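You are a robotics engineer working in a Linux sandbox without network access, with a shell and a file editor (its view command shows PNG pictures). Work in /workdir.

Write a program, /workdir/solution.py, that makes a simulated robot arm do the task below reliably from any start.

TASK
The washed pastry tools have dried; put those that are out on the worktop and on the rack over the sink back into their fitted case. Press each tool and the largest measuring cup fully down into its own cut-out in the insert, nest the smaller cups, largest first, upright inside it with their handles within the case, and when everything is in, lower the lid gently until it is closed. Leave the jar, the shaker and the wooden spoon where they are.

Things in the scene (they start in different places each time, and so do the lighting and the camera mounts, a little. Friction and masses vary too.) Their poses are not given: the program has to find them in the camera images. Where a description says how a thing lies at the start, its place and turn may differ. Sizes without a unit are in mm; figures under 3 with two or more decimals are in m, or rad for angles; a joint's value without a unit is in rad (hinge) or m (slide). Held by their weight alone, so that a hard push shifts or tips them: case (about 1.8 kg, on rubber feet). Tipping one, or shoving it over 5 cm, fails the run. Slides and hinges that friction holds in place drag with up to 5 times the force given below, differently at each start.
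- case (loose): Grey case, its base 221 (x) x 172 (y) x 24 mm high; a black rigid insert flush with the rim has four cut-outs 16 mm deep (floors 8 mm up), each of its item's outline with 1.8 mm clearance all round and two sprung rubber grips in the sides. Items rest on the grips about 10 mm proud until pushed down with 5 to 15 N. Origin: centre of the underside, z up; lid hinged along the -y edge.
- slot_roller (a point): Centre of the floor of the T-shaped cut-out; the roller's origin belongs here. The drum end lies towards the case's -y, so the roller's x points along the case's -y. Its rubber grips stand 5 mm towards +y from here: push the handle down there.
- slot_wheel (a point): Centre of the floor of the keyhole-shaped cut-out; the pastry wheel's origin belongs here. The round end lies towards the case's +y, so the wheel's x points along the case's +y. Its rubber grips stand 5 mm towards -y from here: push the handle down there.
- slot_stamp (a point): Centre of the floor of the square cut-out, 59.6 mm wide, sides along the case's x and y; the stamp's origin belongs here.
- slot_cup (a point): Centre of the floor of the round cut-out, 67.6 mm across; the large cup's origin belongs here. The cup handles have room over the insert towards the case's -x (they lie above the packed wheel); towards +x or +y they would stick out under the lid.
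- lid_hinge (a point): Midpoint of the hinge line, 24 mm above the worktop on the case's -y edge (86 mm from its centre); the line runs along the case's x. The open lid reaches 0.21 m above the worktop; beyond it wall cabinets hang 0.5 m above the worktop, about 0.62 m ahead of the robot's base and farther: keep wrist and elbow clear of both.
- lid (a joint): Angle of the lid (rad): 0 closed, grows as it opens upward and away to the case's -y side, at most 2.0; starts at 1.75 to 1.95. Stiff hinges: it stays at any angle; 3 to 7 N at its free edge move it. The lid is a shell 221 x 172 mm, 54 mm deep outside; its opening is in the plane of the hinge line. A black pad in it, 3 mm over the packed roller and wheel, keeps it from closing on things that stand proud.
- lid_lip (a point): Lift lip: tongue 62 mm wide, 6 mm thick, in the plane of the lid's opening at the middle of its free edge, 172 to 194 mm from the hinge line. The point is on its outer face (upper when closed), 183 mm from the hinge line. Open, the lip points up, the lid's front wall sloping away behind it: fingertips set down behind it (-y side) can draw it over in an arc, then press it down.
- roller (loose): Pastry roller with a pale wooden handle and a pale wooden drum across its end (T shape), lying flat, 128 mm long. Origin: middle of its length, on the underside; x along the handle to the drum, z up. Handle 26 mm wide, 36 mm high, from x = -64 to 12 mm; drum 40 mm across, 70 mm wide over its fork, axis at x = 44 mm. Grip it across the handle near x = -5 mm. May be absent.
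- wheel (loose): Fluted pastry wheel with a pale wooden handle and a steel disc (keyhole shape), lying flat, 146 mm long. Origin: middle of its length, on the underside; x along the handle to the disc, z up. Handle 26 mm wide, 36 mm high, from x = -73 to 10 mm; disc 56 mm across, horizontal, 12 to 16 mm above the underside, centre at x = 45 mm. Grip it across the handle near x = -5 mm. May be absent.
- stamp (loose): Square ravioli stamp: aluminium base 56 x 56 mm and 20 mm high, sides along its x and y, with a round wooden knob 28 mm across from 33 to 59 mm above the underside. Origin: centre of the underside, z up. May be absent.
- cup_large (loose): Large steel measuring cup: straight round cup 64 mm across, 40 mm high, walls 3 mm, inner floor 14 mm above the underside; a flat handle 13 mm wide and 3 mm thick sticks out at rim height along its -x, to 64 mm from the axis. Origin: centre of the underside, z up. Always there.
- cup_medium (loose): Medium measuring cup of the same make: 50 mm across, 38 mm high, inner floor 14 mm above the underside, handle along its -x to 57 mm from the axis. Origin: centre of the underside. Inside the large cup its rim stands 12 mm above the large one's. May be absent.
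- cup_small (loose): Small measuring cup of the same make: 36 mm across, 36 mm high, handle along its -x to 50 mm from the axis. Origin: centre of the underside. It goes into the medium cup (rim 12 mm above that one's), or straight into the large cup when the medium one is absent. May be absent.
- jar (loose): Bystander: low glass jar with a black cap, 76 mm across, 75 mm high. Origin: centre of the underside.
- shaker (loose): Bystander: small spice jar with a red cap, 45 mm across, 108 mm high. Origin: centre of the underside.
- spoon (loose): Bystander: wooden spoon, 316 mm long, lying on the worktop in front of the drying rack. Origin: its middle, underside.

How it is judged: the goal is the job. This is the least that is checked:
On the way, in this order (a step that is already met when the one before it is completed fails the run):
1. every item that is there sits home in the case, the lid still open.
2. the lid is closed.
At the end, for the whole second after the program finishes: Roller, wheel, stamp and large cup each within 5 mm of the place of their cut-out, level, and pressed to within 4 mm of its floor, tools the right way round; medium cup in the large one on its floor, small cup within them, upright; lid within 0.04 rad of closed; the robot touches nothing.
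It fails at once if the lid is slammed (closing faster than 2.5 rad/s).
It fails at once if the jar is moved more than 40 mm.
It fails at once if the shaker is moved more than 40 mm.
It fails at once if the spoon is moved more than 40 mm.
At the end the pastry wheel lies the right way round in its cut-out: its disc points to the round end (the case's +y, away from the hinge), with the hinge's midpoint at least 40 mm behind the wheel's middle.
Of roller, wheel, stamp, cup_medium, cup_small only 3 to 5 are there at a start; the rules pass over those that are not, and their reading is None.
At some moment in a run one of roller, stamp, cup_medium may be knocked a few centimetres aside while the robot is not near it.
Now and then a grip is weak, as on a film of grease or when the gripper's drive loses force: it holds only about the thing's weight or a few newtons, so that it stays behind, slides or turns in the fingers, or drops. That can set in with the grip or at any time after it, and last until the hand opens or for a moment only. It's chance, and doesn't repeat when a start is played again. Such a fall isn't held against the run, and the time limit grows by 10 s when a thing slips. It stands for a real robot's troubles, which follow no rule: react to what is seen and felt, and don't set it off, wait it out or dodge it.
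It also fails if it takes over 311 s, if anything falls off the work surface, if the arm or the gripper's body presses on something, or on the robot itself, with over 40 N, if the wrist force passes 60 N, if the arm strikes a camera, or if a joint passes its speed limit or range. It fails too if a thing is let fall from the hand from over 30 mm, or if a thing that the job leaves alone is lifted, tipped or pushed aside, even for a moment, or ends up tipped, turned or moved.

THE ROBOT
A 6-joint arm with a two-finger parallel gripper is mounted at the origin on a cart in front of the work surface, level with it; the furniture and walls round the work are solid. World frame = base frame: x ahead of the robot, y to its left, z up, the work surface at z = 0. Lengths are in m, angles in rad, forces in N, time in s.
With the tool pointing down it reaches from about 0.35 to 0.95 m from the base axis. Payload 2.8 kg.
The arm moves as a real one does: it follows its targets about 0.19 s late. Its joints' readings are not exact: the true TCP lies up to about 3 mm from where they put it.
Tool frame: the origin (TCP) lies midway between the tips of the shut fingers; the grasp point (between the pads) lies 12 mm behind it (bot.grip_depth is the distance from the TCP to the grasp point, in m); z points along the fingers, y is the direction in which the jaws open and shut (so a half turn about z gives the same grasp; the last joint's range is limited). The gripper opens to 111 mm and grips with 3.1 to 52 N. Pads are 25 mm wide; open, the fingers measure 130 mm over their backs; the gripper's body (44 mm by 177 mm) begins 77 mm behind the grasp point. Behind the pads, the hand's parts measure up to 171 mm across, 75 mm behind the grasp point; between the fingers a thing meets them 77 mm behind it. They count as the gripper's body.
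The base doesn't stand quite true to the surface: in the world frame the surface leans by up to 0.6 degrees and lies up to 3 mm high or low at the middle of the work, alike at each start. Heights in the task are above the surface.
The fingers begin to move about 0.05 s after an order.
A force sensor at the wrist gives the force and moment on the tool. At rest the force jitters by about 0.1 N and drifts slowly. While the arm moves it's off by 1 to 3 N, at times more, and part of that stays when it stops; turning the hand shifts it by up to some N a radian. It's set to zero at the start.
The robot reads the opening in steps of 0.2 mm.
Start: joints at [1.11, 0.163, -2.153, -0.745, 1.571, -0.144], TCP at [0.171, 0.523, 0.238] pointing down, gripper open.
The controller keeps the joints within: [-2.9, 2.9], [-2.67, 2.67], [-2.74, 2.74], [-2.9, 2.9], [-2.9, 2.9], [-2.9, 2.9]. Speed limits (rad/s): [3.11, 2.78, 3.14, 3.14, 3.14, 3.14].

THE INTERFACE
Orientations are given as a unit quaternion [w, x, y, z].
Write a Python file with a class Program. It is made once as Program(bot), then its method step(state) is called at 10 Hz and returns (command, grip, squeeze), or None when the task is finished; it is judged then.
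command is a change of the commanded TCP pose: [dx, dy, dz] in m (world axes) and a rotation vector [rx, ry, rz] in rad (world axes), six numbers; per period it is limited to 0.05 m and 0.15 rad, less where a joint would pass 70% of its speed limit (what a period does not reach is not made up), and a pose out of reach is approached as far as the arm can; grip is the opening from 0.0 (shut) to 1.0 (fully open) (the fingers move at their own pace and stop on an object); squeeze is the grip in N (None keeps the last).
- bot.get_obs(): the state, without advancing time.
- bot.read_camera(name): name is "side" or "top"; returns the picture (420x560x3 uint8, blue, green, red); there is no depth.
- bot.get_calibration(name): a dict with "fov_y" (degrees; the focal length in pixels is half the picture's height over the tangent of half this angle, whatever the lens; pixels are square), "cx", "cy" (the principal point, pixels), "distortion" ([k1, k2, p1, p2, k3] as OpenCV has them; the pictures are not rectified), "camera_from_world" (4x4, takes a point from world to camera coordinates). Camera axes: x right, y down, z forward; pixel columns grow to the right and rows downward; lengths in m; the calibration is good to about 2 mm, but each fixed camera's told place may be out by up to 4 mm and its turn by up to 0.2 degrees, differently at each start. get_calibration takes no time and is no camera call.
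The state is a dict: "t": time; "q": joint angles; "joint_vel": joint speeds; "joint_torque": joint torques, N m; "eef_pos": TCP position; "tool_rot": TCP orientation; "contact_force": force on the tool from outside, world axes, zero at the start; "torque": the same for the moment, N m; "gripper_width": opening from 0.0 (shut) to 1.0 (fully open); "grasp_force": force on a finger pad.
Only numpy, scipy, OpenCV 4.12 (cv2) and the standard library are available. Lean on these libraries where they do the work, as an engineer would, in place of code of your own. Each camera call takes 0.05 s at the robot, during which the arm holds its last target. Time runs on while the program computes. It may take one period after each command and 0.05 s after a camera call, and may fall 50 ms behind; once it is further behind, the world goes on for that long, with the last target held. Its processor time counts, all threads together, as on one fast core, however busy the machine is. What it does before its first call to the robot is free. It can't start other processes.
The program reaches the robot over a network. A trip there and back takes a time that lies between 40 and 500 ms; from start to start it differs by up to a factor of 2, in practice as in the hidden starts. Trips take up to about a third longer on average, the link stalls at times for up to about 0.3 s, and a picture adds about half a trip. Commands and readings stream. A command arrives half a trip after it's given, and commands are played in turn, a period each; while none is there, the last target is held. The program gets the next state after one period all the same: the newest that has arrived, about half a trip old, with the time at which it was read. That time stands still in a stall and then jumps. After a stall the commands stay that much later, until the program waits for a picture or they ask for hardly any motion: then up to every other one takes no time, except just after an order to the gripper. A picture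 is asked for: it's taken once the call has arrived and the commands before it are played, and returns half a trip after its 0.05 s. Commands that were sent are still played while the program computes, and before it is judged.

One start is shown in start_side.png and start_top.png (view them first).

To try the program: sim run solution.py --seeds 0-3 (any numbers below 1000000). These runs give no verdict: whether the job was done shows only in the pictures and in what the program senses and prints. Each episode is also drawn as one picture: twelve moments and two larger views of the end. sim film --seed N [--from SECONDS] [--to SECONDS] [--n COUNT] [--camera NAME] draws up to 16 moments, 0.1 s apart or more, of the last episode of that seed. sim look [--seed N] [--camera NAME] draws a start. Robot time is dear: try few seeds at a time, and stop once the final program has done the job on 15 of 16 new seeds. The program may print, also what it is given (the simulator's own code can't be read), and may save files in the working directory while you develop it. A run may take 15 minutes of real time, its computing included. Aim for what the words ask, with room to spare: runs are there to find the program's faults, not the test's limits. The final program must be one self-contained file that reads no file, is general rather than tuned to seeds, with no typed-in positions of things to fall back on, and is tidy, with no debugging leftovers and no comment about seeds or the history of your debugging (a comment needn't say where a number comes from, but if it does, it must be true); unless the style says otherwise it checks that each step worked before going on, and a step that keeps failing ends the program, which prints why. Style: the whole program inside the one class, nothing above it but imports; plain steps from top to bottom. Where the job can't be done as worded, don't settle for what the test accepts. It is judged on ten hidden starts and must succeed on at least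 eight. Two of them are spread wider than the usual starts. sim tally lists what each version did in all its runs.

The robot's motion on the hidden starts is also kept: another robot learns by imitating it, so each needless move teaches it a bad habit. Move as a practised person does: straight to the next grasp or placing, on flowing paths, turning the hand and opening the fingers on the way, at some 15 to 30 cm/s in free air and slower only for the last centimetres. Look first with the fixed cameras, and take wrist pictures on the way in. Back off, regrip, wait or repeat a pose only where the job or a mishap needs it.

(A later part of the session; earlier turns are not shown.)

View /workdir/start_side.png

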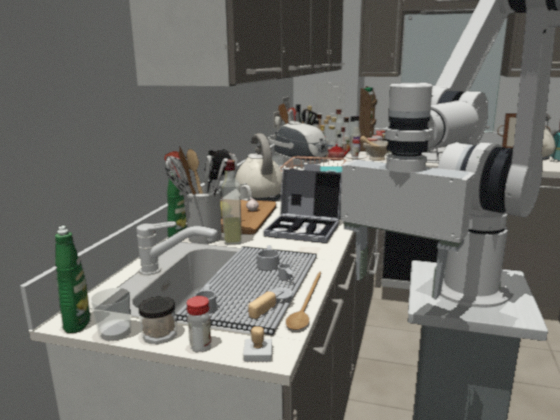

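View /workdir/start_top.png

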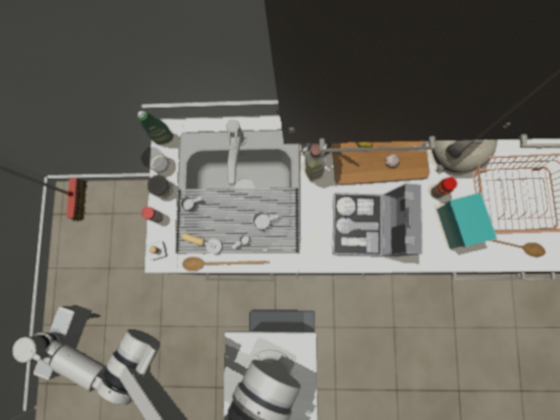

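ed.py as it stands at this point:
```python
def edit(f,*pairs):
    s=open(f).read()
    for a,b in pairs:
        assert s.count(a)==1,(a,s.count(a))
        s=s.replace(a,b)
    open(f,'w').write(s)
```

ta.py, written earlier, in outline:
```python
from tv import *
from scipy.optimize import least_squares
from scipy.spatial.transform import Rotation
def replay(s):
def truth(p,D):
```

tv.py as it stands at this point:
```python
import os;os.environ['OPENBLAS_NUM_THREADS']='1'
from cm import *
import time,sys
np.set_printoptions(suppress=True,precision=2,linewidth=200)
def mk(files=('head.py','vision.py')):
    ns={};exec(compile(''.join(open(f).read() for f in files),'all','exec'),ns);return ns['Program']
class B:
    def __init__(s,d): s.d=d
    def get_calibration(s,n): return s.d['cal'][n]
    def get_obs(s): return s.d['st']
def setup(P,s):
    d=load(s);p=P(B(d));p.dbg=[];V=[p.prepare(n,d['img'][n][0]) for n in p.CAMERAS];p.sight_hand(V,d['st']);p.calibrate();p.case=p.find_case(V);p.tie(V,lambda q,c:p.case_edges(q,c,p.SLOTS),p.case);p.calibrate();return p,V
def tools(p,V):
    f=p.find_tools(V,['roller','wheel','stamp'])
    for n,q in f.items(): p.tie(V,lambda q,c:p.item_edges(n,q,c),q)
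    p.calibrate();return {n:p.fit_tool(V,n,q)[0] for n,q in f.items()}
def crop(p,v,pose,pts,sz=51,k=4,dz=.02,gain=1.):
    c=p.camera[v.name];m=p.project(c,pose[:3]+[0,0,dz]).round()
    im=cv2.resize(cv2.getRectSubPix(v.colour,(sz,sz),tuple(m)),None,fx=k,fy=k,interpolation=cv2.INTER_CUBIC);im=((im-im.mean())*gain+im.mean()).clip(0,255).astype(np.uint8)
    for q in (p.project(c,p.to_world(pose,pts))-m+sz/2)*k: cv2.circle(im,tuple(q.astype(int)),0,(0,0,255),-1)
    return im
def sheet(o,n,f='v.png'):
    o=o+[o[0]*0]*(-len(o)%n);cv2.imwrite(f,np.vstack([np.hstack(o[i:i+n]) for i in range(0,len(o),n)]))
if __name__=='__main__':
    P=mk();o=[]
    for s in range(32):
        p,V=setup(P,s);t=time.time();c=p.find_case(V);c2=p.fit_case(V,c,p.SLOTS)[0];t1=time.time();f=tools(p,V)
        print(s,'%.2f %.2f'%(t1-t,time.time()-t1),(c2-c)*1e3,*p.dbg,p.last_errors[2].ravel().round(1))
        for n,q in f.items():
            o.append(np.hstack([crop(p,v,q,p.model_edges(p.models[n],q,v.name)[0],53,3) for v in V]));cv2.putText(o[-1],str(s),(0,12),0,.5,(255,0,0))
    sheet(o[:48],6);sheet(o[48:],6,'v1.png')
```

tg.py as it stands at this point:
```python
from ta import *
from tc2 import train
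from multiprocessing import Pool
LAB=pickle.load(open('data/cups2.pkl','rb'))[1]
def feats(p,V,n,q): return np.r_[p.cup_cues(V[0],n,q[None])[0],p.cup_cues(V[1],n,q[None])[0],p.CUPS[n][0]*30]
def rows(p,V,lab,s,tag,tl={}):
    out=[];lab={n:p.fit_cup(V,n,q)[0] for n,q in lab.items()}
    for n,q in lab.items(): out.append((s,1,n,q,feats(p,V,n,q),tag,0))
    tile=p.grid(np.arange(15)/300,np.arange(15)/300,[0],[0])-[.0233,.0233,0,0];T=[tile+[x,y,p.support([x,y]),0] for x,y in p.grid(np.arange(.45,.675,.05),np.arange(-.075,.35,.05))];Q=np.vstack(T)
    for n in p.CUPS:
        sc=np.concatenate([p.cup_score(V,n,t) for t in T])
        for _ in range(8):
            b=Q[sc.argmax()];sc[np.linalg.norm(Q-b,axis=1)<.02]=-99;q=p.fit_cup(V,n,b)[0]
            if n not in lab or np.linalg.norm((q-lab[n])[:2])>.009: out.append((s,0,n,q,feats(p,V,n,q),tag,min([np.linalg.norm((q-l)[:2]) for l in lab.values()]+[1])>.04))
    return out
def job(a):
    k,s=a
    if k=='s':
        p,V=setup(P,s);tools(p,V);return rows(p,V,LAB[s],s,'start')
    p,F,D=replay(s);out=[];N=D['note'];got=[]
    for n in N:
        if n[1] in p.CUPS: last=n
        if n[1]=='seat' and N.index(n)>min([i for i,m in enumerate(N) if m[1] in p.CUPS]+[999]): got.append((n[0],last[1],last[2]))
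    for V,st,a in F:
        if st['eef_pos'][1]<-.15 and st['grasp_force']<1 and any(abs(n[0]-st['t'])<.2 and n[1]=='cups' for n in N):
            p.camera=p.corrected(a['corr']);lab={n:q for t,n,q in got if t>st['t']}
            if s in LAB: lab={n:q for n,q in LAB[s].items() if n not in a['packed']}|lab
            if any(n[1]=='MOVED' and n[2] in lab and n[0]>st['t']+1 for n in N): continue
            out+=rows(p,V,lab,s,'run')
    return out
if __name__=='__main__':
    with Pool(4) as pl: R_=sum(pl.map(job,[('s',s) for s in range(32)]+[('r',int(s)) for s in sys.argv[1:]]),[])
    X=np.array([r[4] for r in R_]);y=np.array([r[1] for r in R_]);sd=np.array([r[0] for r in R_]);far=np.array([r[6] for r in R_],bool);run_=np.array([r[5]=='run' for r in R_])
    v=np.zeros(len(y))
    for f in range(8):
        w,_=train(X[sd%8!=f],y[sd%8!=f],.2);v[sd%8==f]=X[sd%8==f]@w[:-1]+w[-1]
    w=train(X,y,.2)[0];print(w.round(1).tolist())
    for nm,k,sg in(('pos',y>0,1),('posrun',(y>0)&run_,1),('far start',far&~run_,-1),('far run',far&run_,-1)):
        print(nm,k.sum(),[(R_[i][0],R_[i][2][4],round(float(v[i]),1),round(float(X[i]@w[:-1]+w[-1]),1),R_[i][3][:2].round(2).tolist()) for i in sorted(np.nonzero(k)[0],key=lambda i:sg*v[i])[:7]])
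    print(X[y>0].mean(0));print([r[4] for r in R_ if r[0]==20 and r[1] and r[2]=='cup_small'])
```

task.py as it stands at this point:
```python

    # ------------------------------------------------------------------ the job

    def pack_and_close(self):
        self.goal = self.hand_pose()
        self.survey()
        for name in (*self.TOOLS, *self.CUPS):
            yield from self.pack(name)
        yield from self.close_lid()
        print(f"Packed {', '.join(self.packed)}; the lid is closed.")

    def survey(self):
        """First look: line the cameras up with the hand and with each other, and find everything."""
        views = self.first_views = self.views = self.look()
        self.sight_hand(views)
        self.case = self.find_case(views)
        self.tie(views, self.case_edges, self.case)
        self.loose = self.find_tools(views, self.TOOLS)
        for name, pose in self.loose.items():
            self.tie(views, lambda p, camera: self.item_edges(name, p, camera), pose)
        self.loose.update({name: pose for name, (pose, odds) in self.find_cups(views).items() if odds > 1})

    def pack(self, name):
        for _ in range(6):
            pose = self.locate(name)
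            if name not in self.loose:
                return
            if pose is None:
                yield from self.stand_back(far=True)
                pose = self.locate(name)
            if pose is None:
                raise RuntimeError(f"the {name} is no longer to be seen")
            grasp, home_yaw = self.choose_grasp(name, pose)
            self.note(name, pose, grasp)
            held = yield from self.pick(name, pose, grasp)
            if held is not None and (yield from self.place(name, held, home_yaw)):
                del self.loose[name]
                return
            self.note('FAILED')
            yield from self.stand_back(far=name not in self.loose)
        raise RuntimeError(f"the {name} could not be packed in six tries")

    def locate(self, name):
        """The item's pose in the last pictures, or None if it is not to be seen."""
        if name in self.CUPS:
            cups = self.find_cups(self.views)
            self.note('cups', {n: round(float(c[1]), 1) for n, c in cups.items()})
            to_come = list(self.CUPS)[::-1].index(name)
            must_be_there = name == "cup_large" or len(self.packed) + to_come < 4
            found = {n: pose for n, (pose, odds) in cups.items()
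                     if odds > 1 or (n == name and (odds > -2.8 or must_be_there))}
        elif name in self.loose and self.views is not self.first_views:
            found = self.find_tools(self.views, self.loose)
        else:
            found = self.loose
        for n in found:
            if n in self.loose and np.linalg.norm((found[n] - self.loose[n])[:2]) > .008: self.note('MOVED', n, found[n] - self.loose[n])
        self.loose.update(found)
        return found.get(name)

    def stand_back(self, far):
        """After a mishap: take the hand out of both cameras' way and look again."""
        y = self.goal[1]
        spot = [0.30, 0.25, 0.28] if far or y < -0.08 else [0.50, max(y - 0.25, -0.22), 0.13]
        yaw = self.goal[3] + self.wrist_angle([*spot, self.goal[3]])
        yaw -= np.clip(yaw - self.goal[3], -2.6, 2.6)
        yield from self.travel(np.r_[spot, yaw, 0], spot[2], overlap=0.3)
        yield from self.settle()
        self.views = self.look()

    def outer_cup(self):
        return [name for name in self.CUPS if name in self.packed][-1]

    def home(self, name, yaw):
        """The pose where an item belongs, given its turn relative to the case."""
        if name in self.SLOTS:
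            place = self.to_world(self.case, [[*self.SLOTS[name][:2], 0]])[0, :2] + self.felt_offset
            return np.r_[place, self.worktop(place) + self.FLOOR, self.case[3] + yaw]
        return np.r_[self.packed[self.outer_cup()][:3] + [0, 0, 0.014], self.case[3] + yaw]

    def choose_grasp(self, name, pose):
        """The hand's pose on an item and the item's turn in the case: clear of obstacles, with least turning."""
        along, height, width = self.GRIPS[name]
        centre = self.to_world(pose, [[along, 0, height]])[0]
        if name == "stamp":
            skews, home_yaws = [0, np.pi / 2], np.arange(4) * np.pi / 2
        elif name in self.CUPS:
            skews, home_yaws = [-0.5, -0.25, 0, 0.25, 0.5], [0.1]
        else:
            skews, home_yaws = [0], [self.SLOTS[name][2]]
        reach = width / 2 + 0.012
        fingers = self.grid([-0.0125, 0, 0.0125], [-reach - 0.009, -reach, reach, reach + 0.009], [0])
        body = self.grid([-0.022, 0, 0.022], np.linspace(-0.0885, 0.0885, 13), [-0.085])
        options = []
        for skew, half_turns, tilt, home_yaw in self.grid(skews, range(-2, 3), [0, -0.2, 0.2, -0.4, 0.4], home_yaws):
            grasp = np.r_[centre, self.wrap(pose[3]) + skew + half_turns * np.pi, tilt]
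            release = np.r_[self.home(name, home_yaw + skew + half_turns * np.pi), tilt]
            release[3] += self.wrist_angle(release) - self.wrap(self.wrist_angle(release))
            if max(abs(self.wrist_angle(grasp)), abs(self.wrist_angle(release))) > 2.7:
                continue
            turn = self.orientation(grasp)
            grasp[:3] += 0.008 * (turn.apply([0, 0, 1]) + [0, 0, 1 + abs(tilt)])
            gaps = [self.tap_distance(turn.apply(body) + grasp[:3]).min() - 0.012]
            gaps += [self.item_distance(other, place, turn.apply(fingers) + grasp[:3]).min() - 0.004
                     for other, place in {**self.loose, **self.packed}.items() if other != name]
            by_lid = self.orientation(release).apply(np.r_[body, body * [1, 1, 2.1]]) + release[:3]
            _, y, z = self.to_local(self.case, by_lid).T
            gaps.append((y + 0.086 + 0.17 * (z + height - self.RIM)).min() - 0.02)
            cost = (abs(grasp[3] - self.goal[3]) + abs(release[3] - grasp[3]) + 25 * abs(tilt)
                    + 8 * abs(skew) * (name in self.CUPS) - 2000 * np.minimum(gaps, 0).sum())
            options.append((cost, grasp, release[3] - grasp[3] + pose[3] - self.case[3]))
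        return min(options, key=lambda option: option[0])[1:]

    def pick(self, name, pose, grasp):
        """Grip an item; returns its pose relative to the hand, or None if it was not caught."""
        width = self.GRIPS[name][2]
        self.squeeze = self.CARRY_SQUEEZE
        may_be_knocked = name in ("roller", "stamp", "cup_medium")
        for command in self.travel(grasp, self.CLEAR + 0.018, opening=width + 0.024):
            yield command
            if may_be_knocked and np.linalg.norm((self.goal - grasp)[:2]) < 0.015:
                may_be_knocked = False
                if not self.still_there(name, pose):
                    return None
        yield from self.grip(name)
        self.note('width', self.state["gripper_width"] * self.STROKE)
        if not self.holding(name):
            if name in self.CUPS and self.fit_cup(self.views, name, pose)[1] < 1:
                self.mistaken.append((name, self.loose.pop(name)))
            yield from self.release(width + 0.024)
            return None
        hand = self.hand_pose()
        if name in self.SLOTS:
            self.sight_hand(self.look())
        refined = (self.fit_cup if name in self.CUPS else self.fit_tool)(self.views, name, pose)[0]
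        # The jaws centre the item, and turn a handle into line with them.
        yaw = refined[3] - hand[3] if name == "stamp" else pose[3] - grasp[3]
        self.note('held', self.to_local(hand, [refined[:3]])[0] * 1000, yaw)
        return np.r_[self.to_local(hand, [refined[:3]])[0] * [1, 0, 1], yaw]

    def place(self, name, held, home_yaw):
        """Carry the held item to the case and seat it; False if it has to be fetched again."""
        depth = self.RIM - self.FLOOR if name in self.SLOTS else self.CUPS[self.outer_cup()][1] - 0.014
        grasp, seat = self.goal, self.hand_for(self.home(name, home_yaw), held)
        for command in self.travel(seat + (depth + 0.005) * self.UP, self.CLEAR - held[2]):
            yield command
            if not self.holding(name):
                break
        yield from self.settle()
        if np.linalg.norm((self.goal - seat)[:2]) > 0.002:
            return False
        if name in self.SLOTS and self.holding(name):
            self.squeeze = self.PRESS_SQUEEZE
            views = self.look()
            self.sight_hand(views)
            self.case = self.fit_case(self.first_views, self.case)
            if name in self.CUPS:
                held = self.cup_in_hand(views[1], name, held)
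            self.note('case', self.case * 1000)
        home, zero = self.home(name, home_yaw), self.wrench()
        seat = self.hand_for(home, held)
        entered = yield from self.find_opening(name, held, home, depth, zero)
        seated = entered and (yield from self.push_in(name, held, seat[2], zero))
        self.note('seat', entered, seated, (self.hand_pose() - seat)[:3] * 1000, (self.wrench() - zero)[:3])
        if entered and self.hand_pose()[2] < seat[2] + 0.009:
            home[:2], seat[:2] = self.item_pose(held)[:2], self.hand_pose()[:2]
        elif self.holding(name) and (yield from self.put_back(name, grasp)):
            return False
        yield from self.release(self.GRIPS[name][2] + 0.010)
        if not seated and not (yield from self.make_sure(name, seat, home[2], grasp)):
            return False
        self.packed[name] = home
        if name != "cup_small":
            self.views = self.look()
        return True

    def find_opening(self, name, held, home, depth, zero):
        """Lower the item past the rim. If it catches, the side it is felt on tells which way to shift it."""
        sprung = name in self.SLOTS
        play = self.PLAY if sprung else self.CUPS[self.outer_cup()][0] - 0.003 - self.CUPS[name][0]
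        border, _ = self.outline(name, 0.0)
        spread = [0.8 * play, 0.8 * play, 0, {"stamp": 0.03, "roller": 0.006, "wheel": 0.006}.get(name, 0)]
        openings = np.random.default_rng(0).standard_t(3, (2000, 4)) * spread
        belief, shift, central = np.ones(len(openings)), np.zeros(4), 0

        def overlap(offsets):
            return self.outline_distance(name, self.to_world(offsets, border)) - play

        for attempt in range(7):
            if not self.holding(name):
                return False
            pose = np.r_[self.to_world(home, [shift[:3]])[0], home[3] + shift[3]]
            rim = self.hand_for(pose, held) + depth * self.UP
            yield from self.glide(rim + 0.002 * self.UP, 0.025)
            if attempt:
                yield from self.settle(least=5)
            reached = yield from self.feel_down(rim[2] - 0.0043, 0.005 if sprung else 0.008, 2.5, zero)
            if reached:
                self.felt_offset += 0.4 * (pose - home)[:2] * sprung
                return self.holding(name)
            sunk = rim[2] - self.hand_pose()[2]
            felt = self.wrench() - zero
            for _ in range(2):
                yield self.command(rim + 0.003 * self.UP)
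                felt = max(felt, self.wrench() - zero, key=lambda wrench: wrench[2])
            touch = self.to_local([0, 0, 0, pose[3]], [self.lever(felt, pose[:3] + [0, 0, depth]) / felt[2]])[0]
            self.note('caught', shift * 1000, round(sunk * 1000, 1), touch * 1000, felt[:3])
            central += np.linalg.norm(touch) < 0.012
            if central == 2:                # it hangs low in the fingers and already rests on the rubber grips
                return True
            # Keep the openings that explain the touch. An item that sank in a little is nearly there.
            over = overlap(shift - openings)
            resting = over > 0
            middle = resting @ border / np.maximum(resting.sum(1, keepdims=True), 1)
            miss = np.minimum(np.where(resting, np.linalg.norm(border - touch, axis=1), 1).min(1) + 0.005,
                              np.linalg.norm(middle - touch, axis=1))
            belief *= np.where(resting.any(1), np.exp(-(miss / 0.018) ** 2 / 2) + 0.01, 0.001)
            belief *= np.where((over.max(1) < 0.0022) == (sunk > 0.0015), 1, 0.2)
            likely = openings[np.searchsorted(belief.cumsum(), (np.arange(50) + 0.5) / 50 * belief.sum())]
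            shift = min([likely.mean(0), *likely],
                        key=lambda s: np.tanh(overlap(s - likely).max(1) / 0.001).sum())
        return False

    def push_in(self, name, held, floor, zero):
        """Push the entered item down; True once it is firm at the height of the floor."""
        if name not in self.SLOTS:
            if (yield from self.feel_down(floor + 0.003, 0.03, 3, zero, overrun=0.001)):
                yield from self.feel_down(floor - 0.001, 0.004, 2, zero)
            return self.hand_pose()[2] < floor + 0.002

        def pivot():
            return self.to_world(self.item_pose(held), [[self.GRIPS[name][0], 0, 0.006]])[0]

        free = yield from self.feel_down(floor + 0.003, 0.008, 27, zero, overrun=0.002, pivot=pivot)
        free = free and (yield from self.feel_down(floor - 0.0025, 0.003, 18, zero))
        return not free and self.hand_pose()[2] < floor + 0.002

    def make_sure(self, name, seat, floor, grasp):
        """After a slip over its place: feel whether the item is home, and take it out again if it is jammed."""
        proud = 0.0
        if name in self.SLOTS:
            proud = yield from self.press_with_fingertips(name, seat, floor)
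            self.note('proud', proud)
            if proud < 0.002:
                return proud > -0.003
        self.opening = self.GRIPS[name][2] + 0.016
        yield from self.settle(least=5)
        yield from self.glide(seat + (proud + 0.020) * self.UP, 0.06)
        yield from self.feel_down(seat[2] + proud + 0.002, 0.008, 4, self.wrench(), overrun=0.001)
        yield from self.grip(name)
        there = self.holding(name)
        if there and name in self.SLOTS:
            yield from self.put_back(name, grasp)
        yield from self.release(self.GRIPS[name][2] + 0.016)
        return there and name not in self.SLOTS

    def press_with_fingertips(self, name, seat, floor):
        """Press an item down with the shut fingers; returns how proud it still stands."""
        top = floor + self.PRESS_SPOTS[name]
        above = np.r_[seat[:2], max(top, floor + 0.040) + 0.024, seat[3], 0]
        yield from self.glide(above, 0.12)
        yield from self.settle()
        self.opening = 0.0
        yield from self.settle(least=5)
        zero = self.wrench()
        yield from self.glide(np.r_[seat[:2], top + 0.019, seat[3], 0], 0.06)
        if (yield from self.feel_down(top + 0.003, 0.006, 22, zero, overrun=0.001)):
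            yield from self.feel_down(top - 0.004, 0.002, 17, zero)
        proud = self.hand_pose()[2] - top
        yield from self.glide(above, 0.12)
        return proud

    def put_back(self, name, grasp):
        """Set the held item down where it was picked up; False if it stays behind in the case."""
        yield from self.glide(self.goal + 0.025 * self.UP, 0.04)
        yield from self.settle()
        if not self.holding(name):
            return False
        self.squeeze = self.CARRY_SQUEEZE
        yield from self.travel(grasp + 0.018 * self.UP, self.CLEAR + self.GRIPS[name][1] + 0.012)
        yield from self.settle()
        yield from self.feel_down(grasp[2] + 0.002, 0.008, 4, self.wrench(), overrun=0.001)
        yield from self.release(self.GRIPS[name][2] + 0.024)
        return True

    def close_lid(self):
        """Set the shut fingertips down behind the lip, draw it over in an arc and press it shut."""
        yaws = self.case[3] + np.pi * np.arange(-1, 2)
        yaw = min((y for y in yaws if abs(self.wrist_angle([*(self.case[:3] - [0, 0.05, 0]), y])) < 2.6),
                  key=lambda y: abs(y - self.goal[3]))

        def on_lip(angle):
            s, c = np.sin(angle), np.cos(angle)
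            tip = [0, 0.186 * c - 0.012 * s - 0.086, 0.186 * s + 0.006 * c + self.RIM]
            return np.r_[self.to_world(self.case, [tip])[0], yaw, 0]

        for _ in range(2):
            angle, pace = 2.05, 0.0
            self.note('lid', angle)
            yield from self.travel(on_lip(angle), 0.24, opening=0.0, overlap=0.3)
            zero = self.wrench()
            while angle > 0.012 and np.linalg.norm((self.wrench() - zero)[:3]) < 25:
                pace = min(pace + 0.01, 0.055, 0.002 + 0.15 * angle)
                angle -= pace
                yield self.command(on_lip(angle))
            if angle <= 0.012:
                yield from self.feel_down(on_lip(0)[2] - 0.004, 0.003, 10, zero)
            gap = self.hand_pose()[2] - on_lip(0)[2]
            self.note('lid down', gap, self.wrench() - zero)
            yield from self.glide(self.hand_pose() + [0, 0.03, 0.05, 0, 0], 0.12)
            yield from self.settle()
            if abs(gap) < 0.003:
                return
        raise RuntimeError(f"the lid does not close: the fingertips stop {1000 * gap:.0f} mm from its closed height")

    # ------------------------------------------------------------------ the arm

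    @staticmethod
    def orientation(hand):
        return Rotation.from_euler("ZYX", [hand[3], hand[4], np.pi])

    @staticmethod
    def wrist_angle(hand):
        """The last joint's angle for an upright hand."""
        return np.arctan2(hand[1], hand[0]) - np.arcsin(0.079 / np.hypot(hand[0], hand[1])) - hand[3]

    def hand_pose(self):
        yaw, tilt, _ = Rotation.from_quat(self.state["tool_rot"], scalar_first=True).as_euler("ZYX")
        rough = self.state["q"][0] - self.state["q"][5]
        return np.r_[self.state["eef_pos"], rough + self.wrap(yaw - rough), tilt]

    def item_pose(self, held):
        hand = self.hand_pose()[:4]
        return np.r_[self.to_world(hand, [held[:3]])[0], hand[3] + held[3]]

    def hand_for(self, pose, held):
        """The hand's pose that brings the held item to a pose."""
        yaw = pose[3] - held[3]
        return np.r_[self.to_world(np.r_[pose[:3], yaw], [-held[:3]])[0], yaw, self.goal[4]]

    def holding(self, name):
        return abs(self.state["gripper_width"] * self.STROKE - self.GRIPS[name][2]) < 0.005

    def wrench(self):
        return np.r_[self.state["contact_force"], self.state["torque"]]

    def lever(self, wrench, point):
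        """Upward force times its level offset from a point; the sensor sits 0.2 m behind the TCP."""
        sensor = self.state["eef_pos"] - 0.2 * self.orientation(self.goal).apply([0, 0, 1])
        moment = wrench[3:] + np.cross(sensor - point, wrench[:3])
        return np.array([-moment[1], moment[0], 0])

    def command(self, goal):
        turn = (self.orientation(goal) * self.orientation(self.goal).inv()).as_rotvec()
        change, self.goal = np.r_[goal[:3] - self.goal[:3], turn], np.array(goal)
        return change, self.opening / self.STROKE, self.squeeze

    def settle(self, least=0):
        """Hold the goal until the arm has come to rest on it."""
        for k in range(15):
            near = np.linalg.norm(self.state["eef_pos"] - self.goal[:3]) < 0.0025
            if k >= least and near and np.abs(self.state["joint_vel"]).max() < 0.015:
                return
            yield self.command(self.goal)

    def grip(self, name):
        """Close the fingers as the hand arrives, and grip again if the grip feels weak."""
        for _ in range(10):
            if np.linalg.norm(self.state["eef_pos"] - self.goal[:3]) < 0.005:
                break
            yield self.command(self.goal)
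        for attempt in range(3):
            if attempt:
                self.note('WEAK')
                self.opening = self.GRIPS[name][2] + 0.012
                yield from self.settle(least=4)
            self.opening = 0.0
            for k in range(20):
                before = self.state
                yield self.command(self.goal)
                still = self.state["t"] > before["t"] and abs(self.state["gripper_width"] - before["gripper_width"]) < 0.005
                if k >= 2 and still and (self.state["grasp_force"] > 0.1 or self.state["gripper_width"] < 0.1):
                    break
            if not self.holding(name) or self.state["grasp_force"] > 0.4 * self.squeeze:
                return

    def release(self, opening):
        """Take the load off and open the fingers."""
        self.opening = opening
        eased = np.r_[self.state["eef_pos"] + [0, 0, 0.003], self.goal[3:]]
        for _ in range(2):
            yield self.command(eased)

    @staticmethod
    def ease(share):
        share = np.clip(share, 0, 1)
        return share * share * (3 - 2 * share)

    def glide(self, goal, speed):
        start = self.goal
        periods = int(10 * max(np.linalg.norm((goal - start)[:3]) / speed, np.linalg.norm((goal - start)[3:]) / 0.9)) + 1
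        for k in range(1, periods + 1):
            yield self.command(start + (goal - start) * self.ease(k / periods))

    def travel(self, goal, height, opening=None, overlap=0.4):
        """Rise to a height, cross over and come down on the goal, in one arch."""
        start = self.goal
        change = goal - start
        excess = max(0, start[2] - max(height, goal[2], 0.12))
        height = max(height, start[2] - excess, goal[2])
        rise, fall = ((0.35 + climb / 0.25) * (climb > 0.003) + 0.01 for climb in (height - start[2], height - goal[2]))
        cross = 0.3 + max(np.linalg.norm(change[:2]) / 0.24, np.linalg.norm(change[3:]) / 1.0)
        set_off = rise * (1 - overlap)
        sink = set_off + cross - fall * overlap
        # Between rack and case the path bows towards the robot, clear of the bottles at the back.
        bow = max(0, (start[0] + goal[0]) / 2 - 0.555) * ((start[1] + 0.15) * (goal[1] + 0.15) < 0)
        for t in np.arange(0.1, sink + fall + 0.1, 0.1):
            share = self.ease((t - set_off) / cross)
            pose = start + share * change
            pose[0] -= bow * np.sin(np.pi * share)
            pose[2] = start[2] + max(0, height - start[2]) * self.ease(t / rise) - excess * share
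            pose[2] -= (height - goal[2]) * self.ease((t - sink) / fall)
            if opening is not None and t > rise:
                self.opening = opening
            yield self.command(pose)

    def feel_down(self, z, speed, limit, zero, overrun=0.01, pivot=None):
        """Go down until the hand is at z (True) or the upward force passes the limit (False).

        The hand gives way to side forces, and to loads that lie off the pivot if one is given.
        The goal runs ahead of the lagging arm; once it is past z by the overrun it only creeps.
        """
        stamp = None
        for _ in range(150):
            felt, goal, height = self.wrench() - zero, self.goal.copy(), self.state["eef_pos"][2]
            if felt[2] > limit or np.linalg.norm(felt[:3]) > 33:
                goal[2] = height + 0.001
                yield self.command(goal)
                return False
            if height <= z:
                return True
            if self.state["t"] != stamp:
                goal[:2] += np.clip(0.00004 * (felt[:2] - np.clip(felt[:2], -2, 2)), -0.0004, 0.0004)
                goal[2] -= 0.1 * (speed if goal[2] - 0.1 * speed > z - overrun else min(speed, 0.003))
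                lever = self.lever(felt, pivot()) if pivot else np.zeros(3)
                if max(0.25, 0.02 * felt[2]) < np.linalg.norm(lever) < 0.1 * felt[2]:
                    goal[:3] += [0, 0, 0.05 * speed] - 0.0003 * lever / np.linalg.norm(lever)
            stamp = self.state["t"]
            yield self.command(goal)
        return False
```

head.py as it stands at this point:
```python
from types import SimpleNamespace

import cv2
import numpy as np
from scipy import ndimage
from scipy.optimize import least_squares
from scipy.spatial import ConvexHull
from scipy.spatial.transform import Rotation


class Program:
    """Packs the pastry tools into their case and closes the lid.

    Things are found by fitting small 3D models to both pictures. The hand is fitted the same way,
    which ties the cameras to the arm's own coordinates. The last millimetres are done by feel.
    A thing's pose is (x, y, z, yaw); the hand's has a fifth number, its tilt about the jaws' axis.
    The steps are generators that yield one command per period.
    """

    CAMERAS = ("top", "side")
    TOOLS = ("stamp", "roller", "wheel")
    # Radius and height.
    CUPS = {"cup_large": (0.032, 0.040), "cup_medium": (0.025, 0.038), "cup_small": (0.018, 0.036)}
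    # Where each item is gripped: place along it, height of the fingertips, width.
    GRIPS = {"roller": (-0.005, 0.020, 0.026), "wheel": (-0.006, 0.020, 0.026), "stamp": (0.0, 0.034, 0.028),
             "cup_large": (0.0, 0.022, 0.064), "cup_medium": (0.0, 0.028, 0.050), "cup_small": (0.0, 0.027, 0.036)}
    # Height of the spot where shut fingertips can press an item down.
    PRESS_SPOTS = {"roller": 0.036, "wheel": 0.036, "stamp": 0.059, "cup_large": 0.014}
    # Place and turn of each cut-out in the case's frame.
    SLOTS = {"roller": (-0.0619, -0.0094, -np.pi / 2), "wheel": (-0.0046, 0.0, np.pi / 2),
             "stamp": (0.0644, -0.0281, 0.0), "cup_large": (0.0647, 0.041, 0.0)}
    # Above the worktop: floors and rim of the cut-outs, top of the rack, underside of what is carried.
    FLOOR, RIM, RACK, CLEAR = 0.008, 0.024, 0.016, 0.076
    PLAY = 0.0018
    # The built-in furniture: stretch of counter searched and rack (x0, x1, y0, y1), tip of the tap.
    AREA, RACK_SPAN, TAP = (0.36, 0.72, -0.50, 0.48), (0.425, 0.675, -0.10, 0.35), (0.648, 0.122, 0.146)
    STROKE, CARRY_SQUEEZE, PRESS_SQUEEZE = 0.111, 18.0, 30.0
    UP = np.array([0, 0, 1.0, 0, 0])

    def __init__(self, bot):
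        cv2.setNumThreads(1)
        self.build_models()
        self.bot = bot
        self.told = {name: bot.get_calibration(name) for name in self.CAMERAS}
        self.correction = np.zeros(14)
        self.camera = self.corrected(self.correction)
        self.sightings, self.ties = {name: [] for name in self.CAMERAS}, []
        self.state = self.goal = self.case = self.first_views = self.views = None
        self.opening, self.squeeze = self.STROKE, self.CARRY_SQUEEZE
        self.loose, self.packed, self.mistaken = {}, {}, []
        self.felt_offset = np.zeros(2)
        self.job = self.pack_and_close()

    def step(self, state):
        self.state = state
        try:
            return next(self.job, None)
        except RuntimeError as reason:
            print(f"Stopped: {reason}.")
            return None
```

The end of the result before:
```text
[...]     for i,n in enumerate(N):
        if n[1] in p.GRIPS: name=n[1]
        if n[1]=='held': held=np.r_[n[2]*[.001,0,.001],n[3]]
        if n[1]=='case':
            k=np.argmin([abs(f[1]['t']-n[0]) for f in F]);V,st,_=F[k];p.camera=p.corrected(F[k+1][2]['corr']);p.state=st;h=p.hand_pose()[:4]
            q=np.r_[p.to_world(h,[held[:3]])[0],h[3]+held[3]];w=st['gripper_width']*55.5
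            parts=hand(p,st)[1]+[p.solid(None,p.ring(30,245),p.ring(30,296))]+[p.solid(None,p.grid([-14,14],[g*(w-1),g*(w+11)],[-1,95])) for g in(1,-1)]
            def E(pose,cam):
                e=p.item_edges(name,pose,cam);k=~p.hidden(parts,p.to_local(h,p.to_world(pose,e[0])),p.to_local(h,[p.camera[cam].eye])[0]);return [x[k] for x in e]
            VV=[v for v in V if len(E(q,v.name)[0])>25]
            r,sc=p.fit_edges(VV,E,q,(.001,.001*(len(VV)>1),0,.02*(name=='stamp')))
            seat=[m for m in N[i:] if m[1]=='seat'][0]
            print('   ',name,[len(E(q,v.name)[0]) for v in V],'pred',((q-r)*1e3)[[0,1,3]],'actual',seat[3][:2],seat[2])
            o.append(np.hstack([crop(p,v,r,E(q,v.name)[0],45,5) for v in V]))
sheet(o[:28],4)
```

```bash
cd /workdir && python3 - <<'E'
from ed import edit
edit('tv.py',("p.sight_hand(V,d['st']);","p.state=d['st'];p.sight_hand(V);"),("lambda q,c:p.case_edges(q,c,p.SLOTS)","p.case_edges"))
E
time python3 tg.py 6 7 9 10 11 12 13 14 20 25
python3 - <<'E'
from ta import *
from multiprocessing import Pool
LAB=pickle.load(open('data/cups2.pkl','rb'))[1]
for s in (6,7,9,10,11,12,13,14,20,23,25):
    p,F,D=replay(s);print(s,list(LAB[s]))
    for V,st,a in F:
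        if st['t']<1 or (st['eef_pos'][1]<-.15 and st['grasp_force']<1):
            p.camera=p.corrected(F[-1][2]['corr']);p.case=F[-1][2]['case'];p.packed=a['packed']
            f=p.find_cups(V);print('  %5.1f'%st['t'],*['%s %5.1f (%.0f %.0f %.1f)'%(n[4],f[n][1],*f[n][0][:2]*1e3,f[n][0][3]) for n in p.CUPS if n in f])
E
```

```text
[3.5, 4.4, 1.7, 5.2, -4.3, -2.3, 3.3, -1.8, 3.6, 2.4, 2.2, -0.5, 0.5, -1.5, -8.3]
pos 125 [(20, 'm', -5.6, -1.6, [0.52, 0.1]), (20, 's', -5.3, -3.2, [0.57, 0.17]), (20, 'm', -4.3, -0.9, [0.51, 0.1]), (20, 'l', -4.0, -1.6, [0.51, -0.0]), (20, 's', -3.5, 0.8, [0.56, 0.16]), (20, 's', -3.4, 1.1, [0.56, 0.16]), (20, 'm', -3.3, -0.8, [0.52, 0.1])]
posrun 48 [(20, 'm', -5.6, -1.6, [0.52, 0.1]), (20, 'm', -4.3, -0.9, [0.51, 0.1]), (20, 'l', -4.0, -1.6, [0.51, -0.0]), (20, 's', -3.5, 0.8, [0.56, 0.16]), (20, 's', -3.4, 1.1, [0.56, 0.16]), (20, 'm', -3.3, -0.8, [0.52, 0.1]), (20, 's', -2.2, 1.8, [0.56, 0.16])]
far start 485 [(21, 's', 0.8, 0.2, [0.52, 0.04]), (6, 'm', -0.5, -0.7, [0.51, -0.08]), (6, 's', -1.0, -1.1, [0.5, -0.08]), (10, 's', -1.8, -2.1, [0.57, -0.0]), (21, 'm', -1.9, -2.1, [0.6, 0.0]), (28, 's', -2.0, -2.9, [0.56, -0.05]), (21, 'm', -2.1, -2.5, [0.57, 0.06])]
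far run 470 [(20, 'm', -0.1, -0.1, [0.58, -0.01]), (6, 'm', -0.5, -0.7, [0.51, -0.08]), (6, 's', -1.0, -1.1, [0.5, -0.08]), (10, 's', -1.5, -1.8, [0.57, -0.0]), (20, 's', -1.5, -0.8, [0.59, -0.01]), (20, 'm', -1.8, -2.0, [0.58, -0.01]), (10, 's', -2.2, -2.4, [0.57, -0.0])]
[0.68 0.6  0.66 0.64 0.39 0.48 0.89 0.03 0.77 0.72 0.71 0.43 0.35 0.74]
[array([ 0.14,  0.4 ,  0.09,  0.45,  0.48,  0.57,  0.8 ,  0.  ,  0.22,  0.36,  0.22,  0.5 , -0.02,  0.54]), array([ 0.28,  0.34, -0.2 ,  0.1 ,  0.2 ,  0.5 ,  0.97,  0.  ,  0.85,  0.8 ,  0.63,  0.36,  0.34,  0.54]), array([ 0.39,  0.61,  0.08,  0.87,  0.2 ,  0.35,  0.68,  0.  ,  0.68, -0.08, -0.25, -0.03, -0.15,  0.54]), array([ 0.31,  0.29, -0.2 ,  0.12,  0.28,  0.49,  0.95,  0.  ,  0.84,  0.8 ,  0.64,  0.37,  0.35,  0.54]), array([ 0.3 ,  0.36, -0.07,  0.41,  0.36,  0.5 ,  0.97,  0.  ,  0.88,  0.46,  0.49,  0.15,  0.52,  0.54])]
6 ['cup_large', 'cup_medium', 'cup_small']
    0.3 l   5.3 (487 -37 0.2) m   6.9 (617 230 0.6) s   7.6 (550 106 1.8)
   21.4 l   5.2 (487 -37 0.2) m   6.2 (620 232 0.6) s   7.3 (550 106 1.8)
   33.5 l   4.9 (487 -37 0.2) m   6.2 (620 232 0.6) s   7.5 (550 106 1.8)
   50.4 l   5.3 (487 -37 0.2) m   6.2 (620 232 0.6) s   7.5 (550 106 1.8)
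   61.8 m   6.3 (620 231 0.6) s   7.5 (550 106 1.8)
   73.0 s   7.2 (550 106 1.8)
7 ['cup_large', 'cup_small']
    0.3 l   9.7 (480 56 0.2) m  -5.5 (498 5 2.6) s   2.6 (620 65 0.7)
   18.9 l   9.3 (480 56 0.2) m  -5.5 (498 4 2.6) s   6.5 (620 66 0.7)
   30.8 l   9.5 (481 56 0.2) m  -4.3 (503 5 0.4) s   6.3 (620 65 0.7)
   49.0 l   9.4 (481 57 0.2) m  -4.6 (503 5 0.4) s   6.1 (620 65 0.7)
   61.6 m  -6.2 (635 102 -1.0) s   6.0 (620 65 0.7)
9 ['cup_large', 'cup_medium', 'cup_small']
    0.2 l   5.9 (564 283 -1.3) m   8.5 (554 197 2.3) s   5.4 (541 45 1.3)
   18.8 l   5.8 (564 284 -1.3) m   8.9 (554 197 2.3) s   5.7 (541 45 1.3)
   30.7 l   6.0 (564 284 -1.3) m   8.6 (554 197 2.3) s   5.7 (541 45 1.3)
   46.8 l   7.0 (564 284 -1.3) m  10.3 (503 241 2.3) s   5.4 (541 45 1.3)
   64.2 m  10.5 (504 241 2.3) s   5.3 (541 45 1.3)
   75.7 s   4.9 (541 45 1.3)
10 ['cup_large', 'cup_small']
    0.3 l   4.9 (607 269 -2.1) m  -5.4 (531 -4 2.9) s   7.3 (610 82 0.9)
   23.6 l   4.7 (607 269 -2.1) m  -5.8 (504 -28 -3.0) s   7.4 (609 82 0.9)
   36.4 l   4.9 (607 269 -2.1) m  -5.4 (531 -4 2.9) s   7.4 (610 82 0.9)
   50.0 l   5.2 (607 269 -2.1) m  -5.3 (531 -4 2.9) s   7.1 (610 82 0.9)
   75.9 m  -5.1 (475 306 -3.1) s   7.6 (610 82 0.9)
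11 ['cup_large', 'cup_small']
    0.2 l   3.0 (603 -45 -2.6) m  -3.4 (525 1 1.3) s   2.5 (550 150 -3.0)
   47.3 l   2.8 (603 -45 -2.6) m  -3.5 (525 1 1.3) s   3.0 (550 150 -3.0)
   61.5 l   5.1 (603 -45 -2.6) m  -4.8 (563 185 2.4) s   2.9 (550 150 -3.0)
   75.6 m  -4.8 (563 186 2.4) s   2.8 (550 150 -3.0)
12 ['cup_large', 'cup_medium', 'cup_small']
    0.2 l   5.8 (510 29 1.4) m   6.4 (620 255 2.9) s   7.7 (581 73 -1.4)
   44.6 l   5.6 (510 29 1.4) m   6.4 (624 256 2.9) s   7.8 (581 73 -1.4)
   58.5 l   5.8 (510 29 1.4) m   8.2 (624 257 3.0) s   7.6 (581 74 -1.4)
   71.2 l   7.6 (510 29 1.4) m   8.1 (624 257 3.0) s   8.0 (581 73 -1.4)
   83.2 m   8.2 (624 257 2.9) s   7.9 (581 73 -1.4)
   96.9 s   7.5 (581 74 -1.4)
13 ['cup_large', 'cup_medium', 'cup_small']
    0.2 l   9.3 (575 178 1.0) m   7.7 (597 -45 -0.2) s   6.2 (468 155 -0.7)
   14.3 l   9.2 (575 178 1.0) m   7.7 (597 -44 -0.2) s   6.2 (469 155 -0.7)
   28.1 l   9.1 (575 178 1.1) m   8.9 (597 -44 -0.2) s   7.0 (469 155 -0.7)
   41.9 l  10.0 (575 178 1.1) m   8.7 (597 -44 -0.2) s   7.1 (469 155 -0.7)
   54.6 m   8.8 (597 -44 -0.2) s   6.7 (469 155 -0.7)
   63.9 s   6.9 (469 155 -0.7)
14 ['cup_large', 'cup_small']
    0.3 l   5.1 (542 293 -0.3) m  -4.6 (574 216 -1.8) s   4.1 (556 93 1.1)
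   19.8 l   4.9 (542 293 -0.3) m  -4.7 (577 11 0.8) s   3.9 (556 93 1.1)
   33.8 l   6.9 (542 289 -0.4) m  -4.9 (468 10 1.2) s   6.3 (556 93 1.2)
   48.1 m  -5.1 (500 45 -1.8) s   6.3 (556 93 1.1)
20 ['cup_large', 'cup_medium', 'cup_small']
    0.3 l   0.6 (512 -3 -2.6) m  -0.2 (516 98 -1.6) s  -1.0 (564 164 -2.1)
   17.1 l  -3.2 (514 -5 -2.5) m  -0.1 (578 -7 -0.5) s  -1.0 (564 164 -2.1)
   24.8 l   3.2 (511 -0 2.4) m  -1.9 (518 99 1.8) s  -0.7 (563 164 -2.1)
   38.2 m  -2.2 (579 -7 0.5) s  -1.2 (567 165 -2.0)
   59.8 s  -0.1 (563 164 -2.1)
23 ['cup_large', 'cup_medium']
    0.3 l   2.6 (612 254 -2.7) m   2.2 (616 44 -0.4) s  -3.1 (598 9 -0.5)
   14.8 l   2.4 (612 253 -2.7) m   1.1 (616 44 -0.4) s  -3.1 (599 9 -2.7)
   27.0 l   2.8 (612 254 -2.7) m   1.6 (616 43 -1.2) s  -3.6 (516 289 -0.6)
   50.2 m   0.4 (579 -14 -1.6) s  -3.6 (516 289 -0.6)
   75.8 m  -1.2 (614 -29 -0.8) s  -3.9 (516 289 -0.6)
   85.0 s  -3.6 (516 289 -0.6)
25 ['cup_large', 'cup_medium']
    0.2 l   4.7 (504 81 1.2) m   3.7 (569 17 -2.6) s  -4.4 (606 71 -2.0)
   14.2 l   4.2 (504 81 1.2) m   3.2 (569 17 -2.6) s  -4.0 (606 71 -2.0)
   27.2 l   4.7 (504 81 1.2) m   3.8 (569 17 -2.6) s  -5.6 (606 72 -2.0)
   40.0 m   5.1 (569 17 -2.6) s  -4.2 (619 21 -0.5)
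   52.5 s  -4.2 (570 -16 0.6)

real	0m21.428s
user	1m4.560s
sys	0m4.421s
```

```bash
cd /workdir && python3 - <<'E'
from ed import edit
edit('task.py',
("""            if name in self.CUPS and self.fit_cup(self.views, name, pose)[1] < 1:
""","""            self.report(f"the fingers missed the {name}")
            empty = self.state["gripper_width"] < 0.1
            if empty and name in self.CUPS and self.fit_cup(self.views, name, pose)[1] < 1:
"""),
("rim[2] - 0.0043","rim[2] - 0.0048"),
("""        proud = self.hand_pose()[2] - top
        yield from self.glide(above, 0.12)
        return proud
""","""        lowest = self.hand_pose()[2]
        for command in self.glide(above, 0.12):
            yield command
            lowest = min(lowest, self.hand_pose()[2])
        return lowest - top
"""),
("if proud < 0.002:","if proud < 0.0025:"),
("""                if not self.still_there(name, pose):
""","""                if not self.still_there(name, pose):
                    self.report(f"the {name} has moved")
"""),
("""                del self.loose[name]
""","""                del self.loose[name]
                self.report(f"the {name} is packed")
"""),
("""> 0.002:
            return False
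""","""> 0.002:
            self.report(f"the {name} slipped from the fingers")
            return False
"""),
("""        if entered and self.hand_pose()[2] < seat[2] + 0.009:""","""        if not seated:
            self.report(f"the {name} did not seat firmly")
        if entered and self.hand_pose()[2] < seat[2] + 0.009:"""),
("""        print(f"Packed {', '.join(self.packed)}; the lid is closed.")
""","""        self.report("the lid is closed")
"""))
edit('head.py',("""            print(f"Stopped: {reason}.")
            return None
""","""            self.report(f"stopped, {reason}")
            return None

    def report(self, event):
        print(f"{self.state['t']:.0f} s: {event}")
"""))
E
cat > build.py <<'E'
import re
s=''.join(open(f).read() for f in('head.py','task.py','vision.py'))
s=re.sub(r"        for n in found:\n.*MOVED.*\n","",s)
s=re.sub(r"(?m)^ *self\.note\(.*\n","",s)
assert 'note' not in s
open('solution.py','w').write(s)
for m in re.findall(r"def (\w+)",s):
    if len(re.findall(r"\b%s\b"%m,s))<2: print('unused',m)
print(len(s.splitlines()),[ (i+1,len(l)) for i,l in enumerate(s.splitlines()) if len(l)>120])
E
python3 build.py; python3 -m pyflakes solution.py; awk 'length>120' solution.py
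```

```text
unused __init__
1027 [(439, 124), (459, 121)]
                still = self.state["t"] > before["t"] and abs(self.state["gripper_width"] - before["gripper_width"]) < 0.005
        periods = int(10 * max(np.linalg.norm((goal - start)[:3]) / speed, np.linalg.norm((goal - start)[3:]) / 0.9)) + 1
```

```bash
cd /workdir && python3 - <<'E'
from ed import edit
edit('task.py',
("""                still = self.state["t"] > before["t"] and abs(self.state["gripper_width"] - before["gripper_width"]) < 0.005
                if k >= 2 and still and (self.state["grasp_force"] > 0.1 or self.state["gripper_width"] < 0.1):
""","""                width = self.state["gripper_width"]
                still = self.state["t"] > before["t"] and abs(width - before["gripper_width"]) < 0.005
                if k >= 2 and still and (self.state["grasp_force"] > 0.1 or width < 0.1):
"""),
("""        start = self.goal
        periods = int(10 * max(np.linalg.norm((goal - start)[:3]) / speed, np.linalg.norm((goal - start)[3:]) / 0.9)) + 1
""","""        start, change = self.goal, goal - self.goal
        periods = int(10 * max(np.linalg.norm(change[:3]) / speed, np.linalg.norm(change[3:]) / 0.9)) + 1
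"""),("start + (goal - start) * self.ease(k","start + change * self.ease(k"))
E
python3 build.py; mkdir -p out; for s in 100 101 102 103; do sim run solution.py --seeds $s > out/$s.txt; cat out/$s.txt; done; sim tally | tail -2
```

```text
unused __init__
1028 []
seed 100: ran (81.32 s, 1.87 s of it while the program computed)
  peaks (forces smoothed over 0.04 s; joint_speed as a share of its limit): {'wrist_N': 36.62, 'joint_speed': 0.59}
  printed:
    21 s: the roller is packed
    33 s: the wheel is packed
    57 s: the cup_large is packed
    70 s: the cup_medium is packed
    80 s: the lid is closed
seed 100 drawn, picture: /workdir/pics/film_65_100.png
1 run
seed 101: ran (81.61 s, 2.74 s of it while the program computed)
  peaks (forces smoothed over 0.04 s; joint_speed as a share of its limit): {'wrist_N': 33.06, 'joint_speed': 0.39}
  printed:
    17 s: the stamp is packed
    30 s: the roller is packed
    43 s: the wheel is packed
    57 s: the cup_large is packed
    66 s: the cup_small did not seat firmly
    70 s: the cup_small is packed
    80 s: the lid is closed
seed 101 drawn, picture: /workdir/pics/film_66_101.png
1 run
seed 102: ran (68.08 s, 2.01 s of it while the program computed)
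  peaks (forces smoothed over 0.04 s; joint_speed as a share of its limit): {'wrist_N': 25.88, 'joint_speed': 0.61}
  printed:
    6 s: the roller slipped from the fingers
    20 s: the roller is packed
    37 s: the cup_large is packed
    48 s: the cup_medium is packed
    57 s: the cup_small is packed
    67 s: the lid is closed
seed 102 drawn, picture: /workdir/pics/film_67_102.png
1 run
seed 103: ran (78.6 s, 2.92 s of it while the program computed)
  peaks (forces smoothed over 0.04 s; joint_speed as a share of its limit): {'wrist_N': 33.81, 'joint_speed': 0.45}
  printed:
    6 s: the roller slipped from the fingers
    21 s: the roller is packed
    32 s: the wheel is packed
    37 s: the cup_large slipped from the fingers
    53 s: the cup_large is packed
    67 s: the cup_medium is packed
    77 s: the lid is closed
seed 103 drawn, picture: /workdir/pics/film_68_103.png
1 run
version 13, dev.py: 8 runs, on seeds 10-14,20,23,25; peak wrist force 38 N, highest fall 3 mm, largest shift of a thing to be left alone 9 mm
version 14, solution.py as it stands: 4 runs, on seeds 100-103; peak wrist force 37 N, highest fall 0 mm, largest shift of a thing to be left alone 0 mm
```

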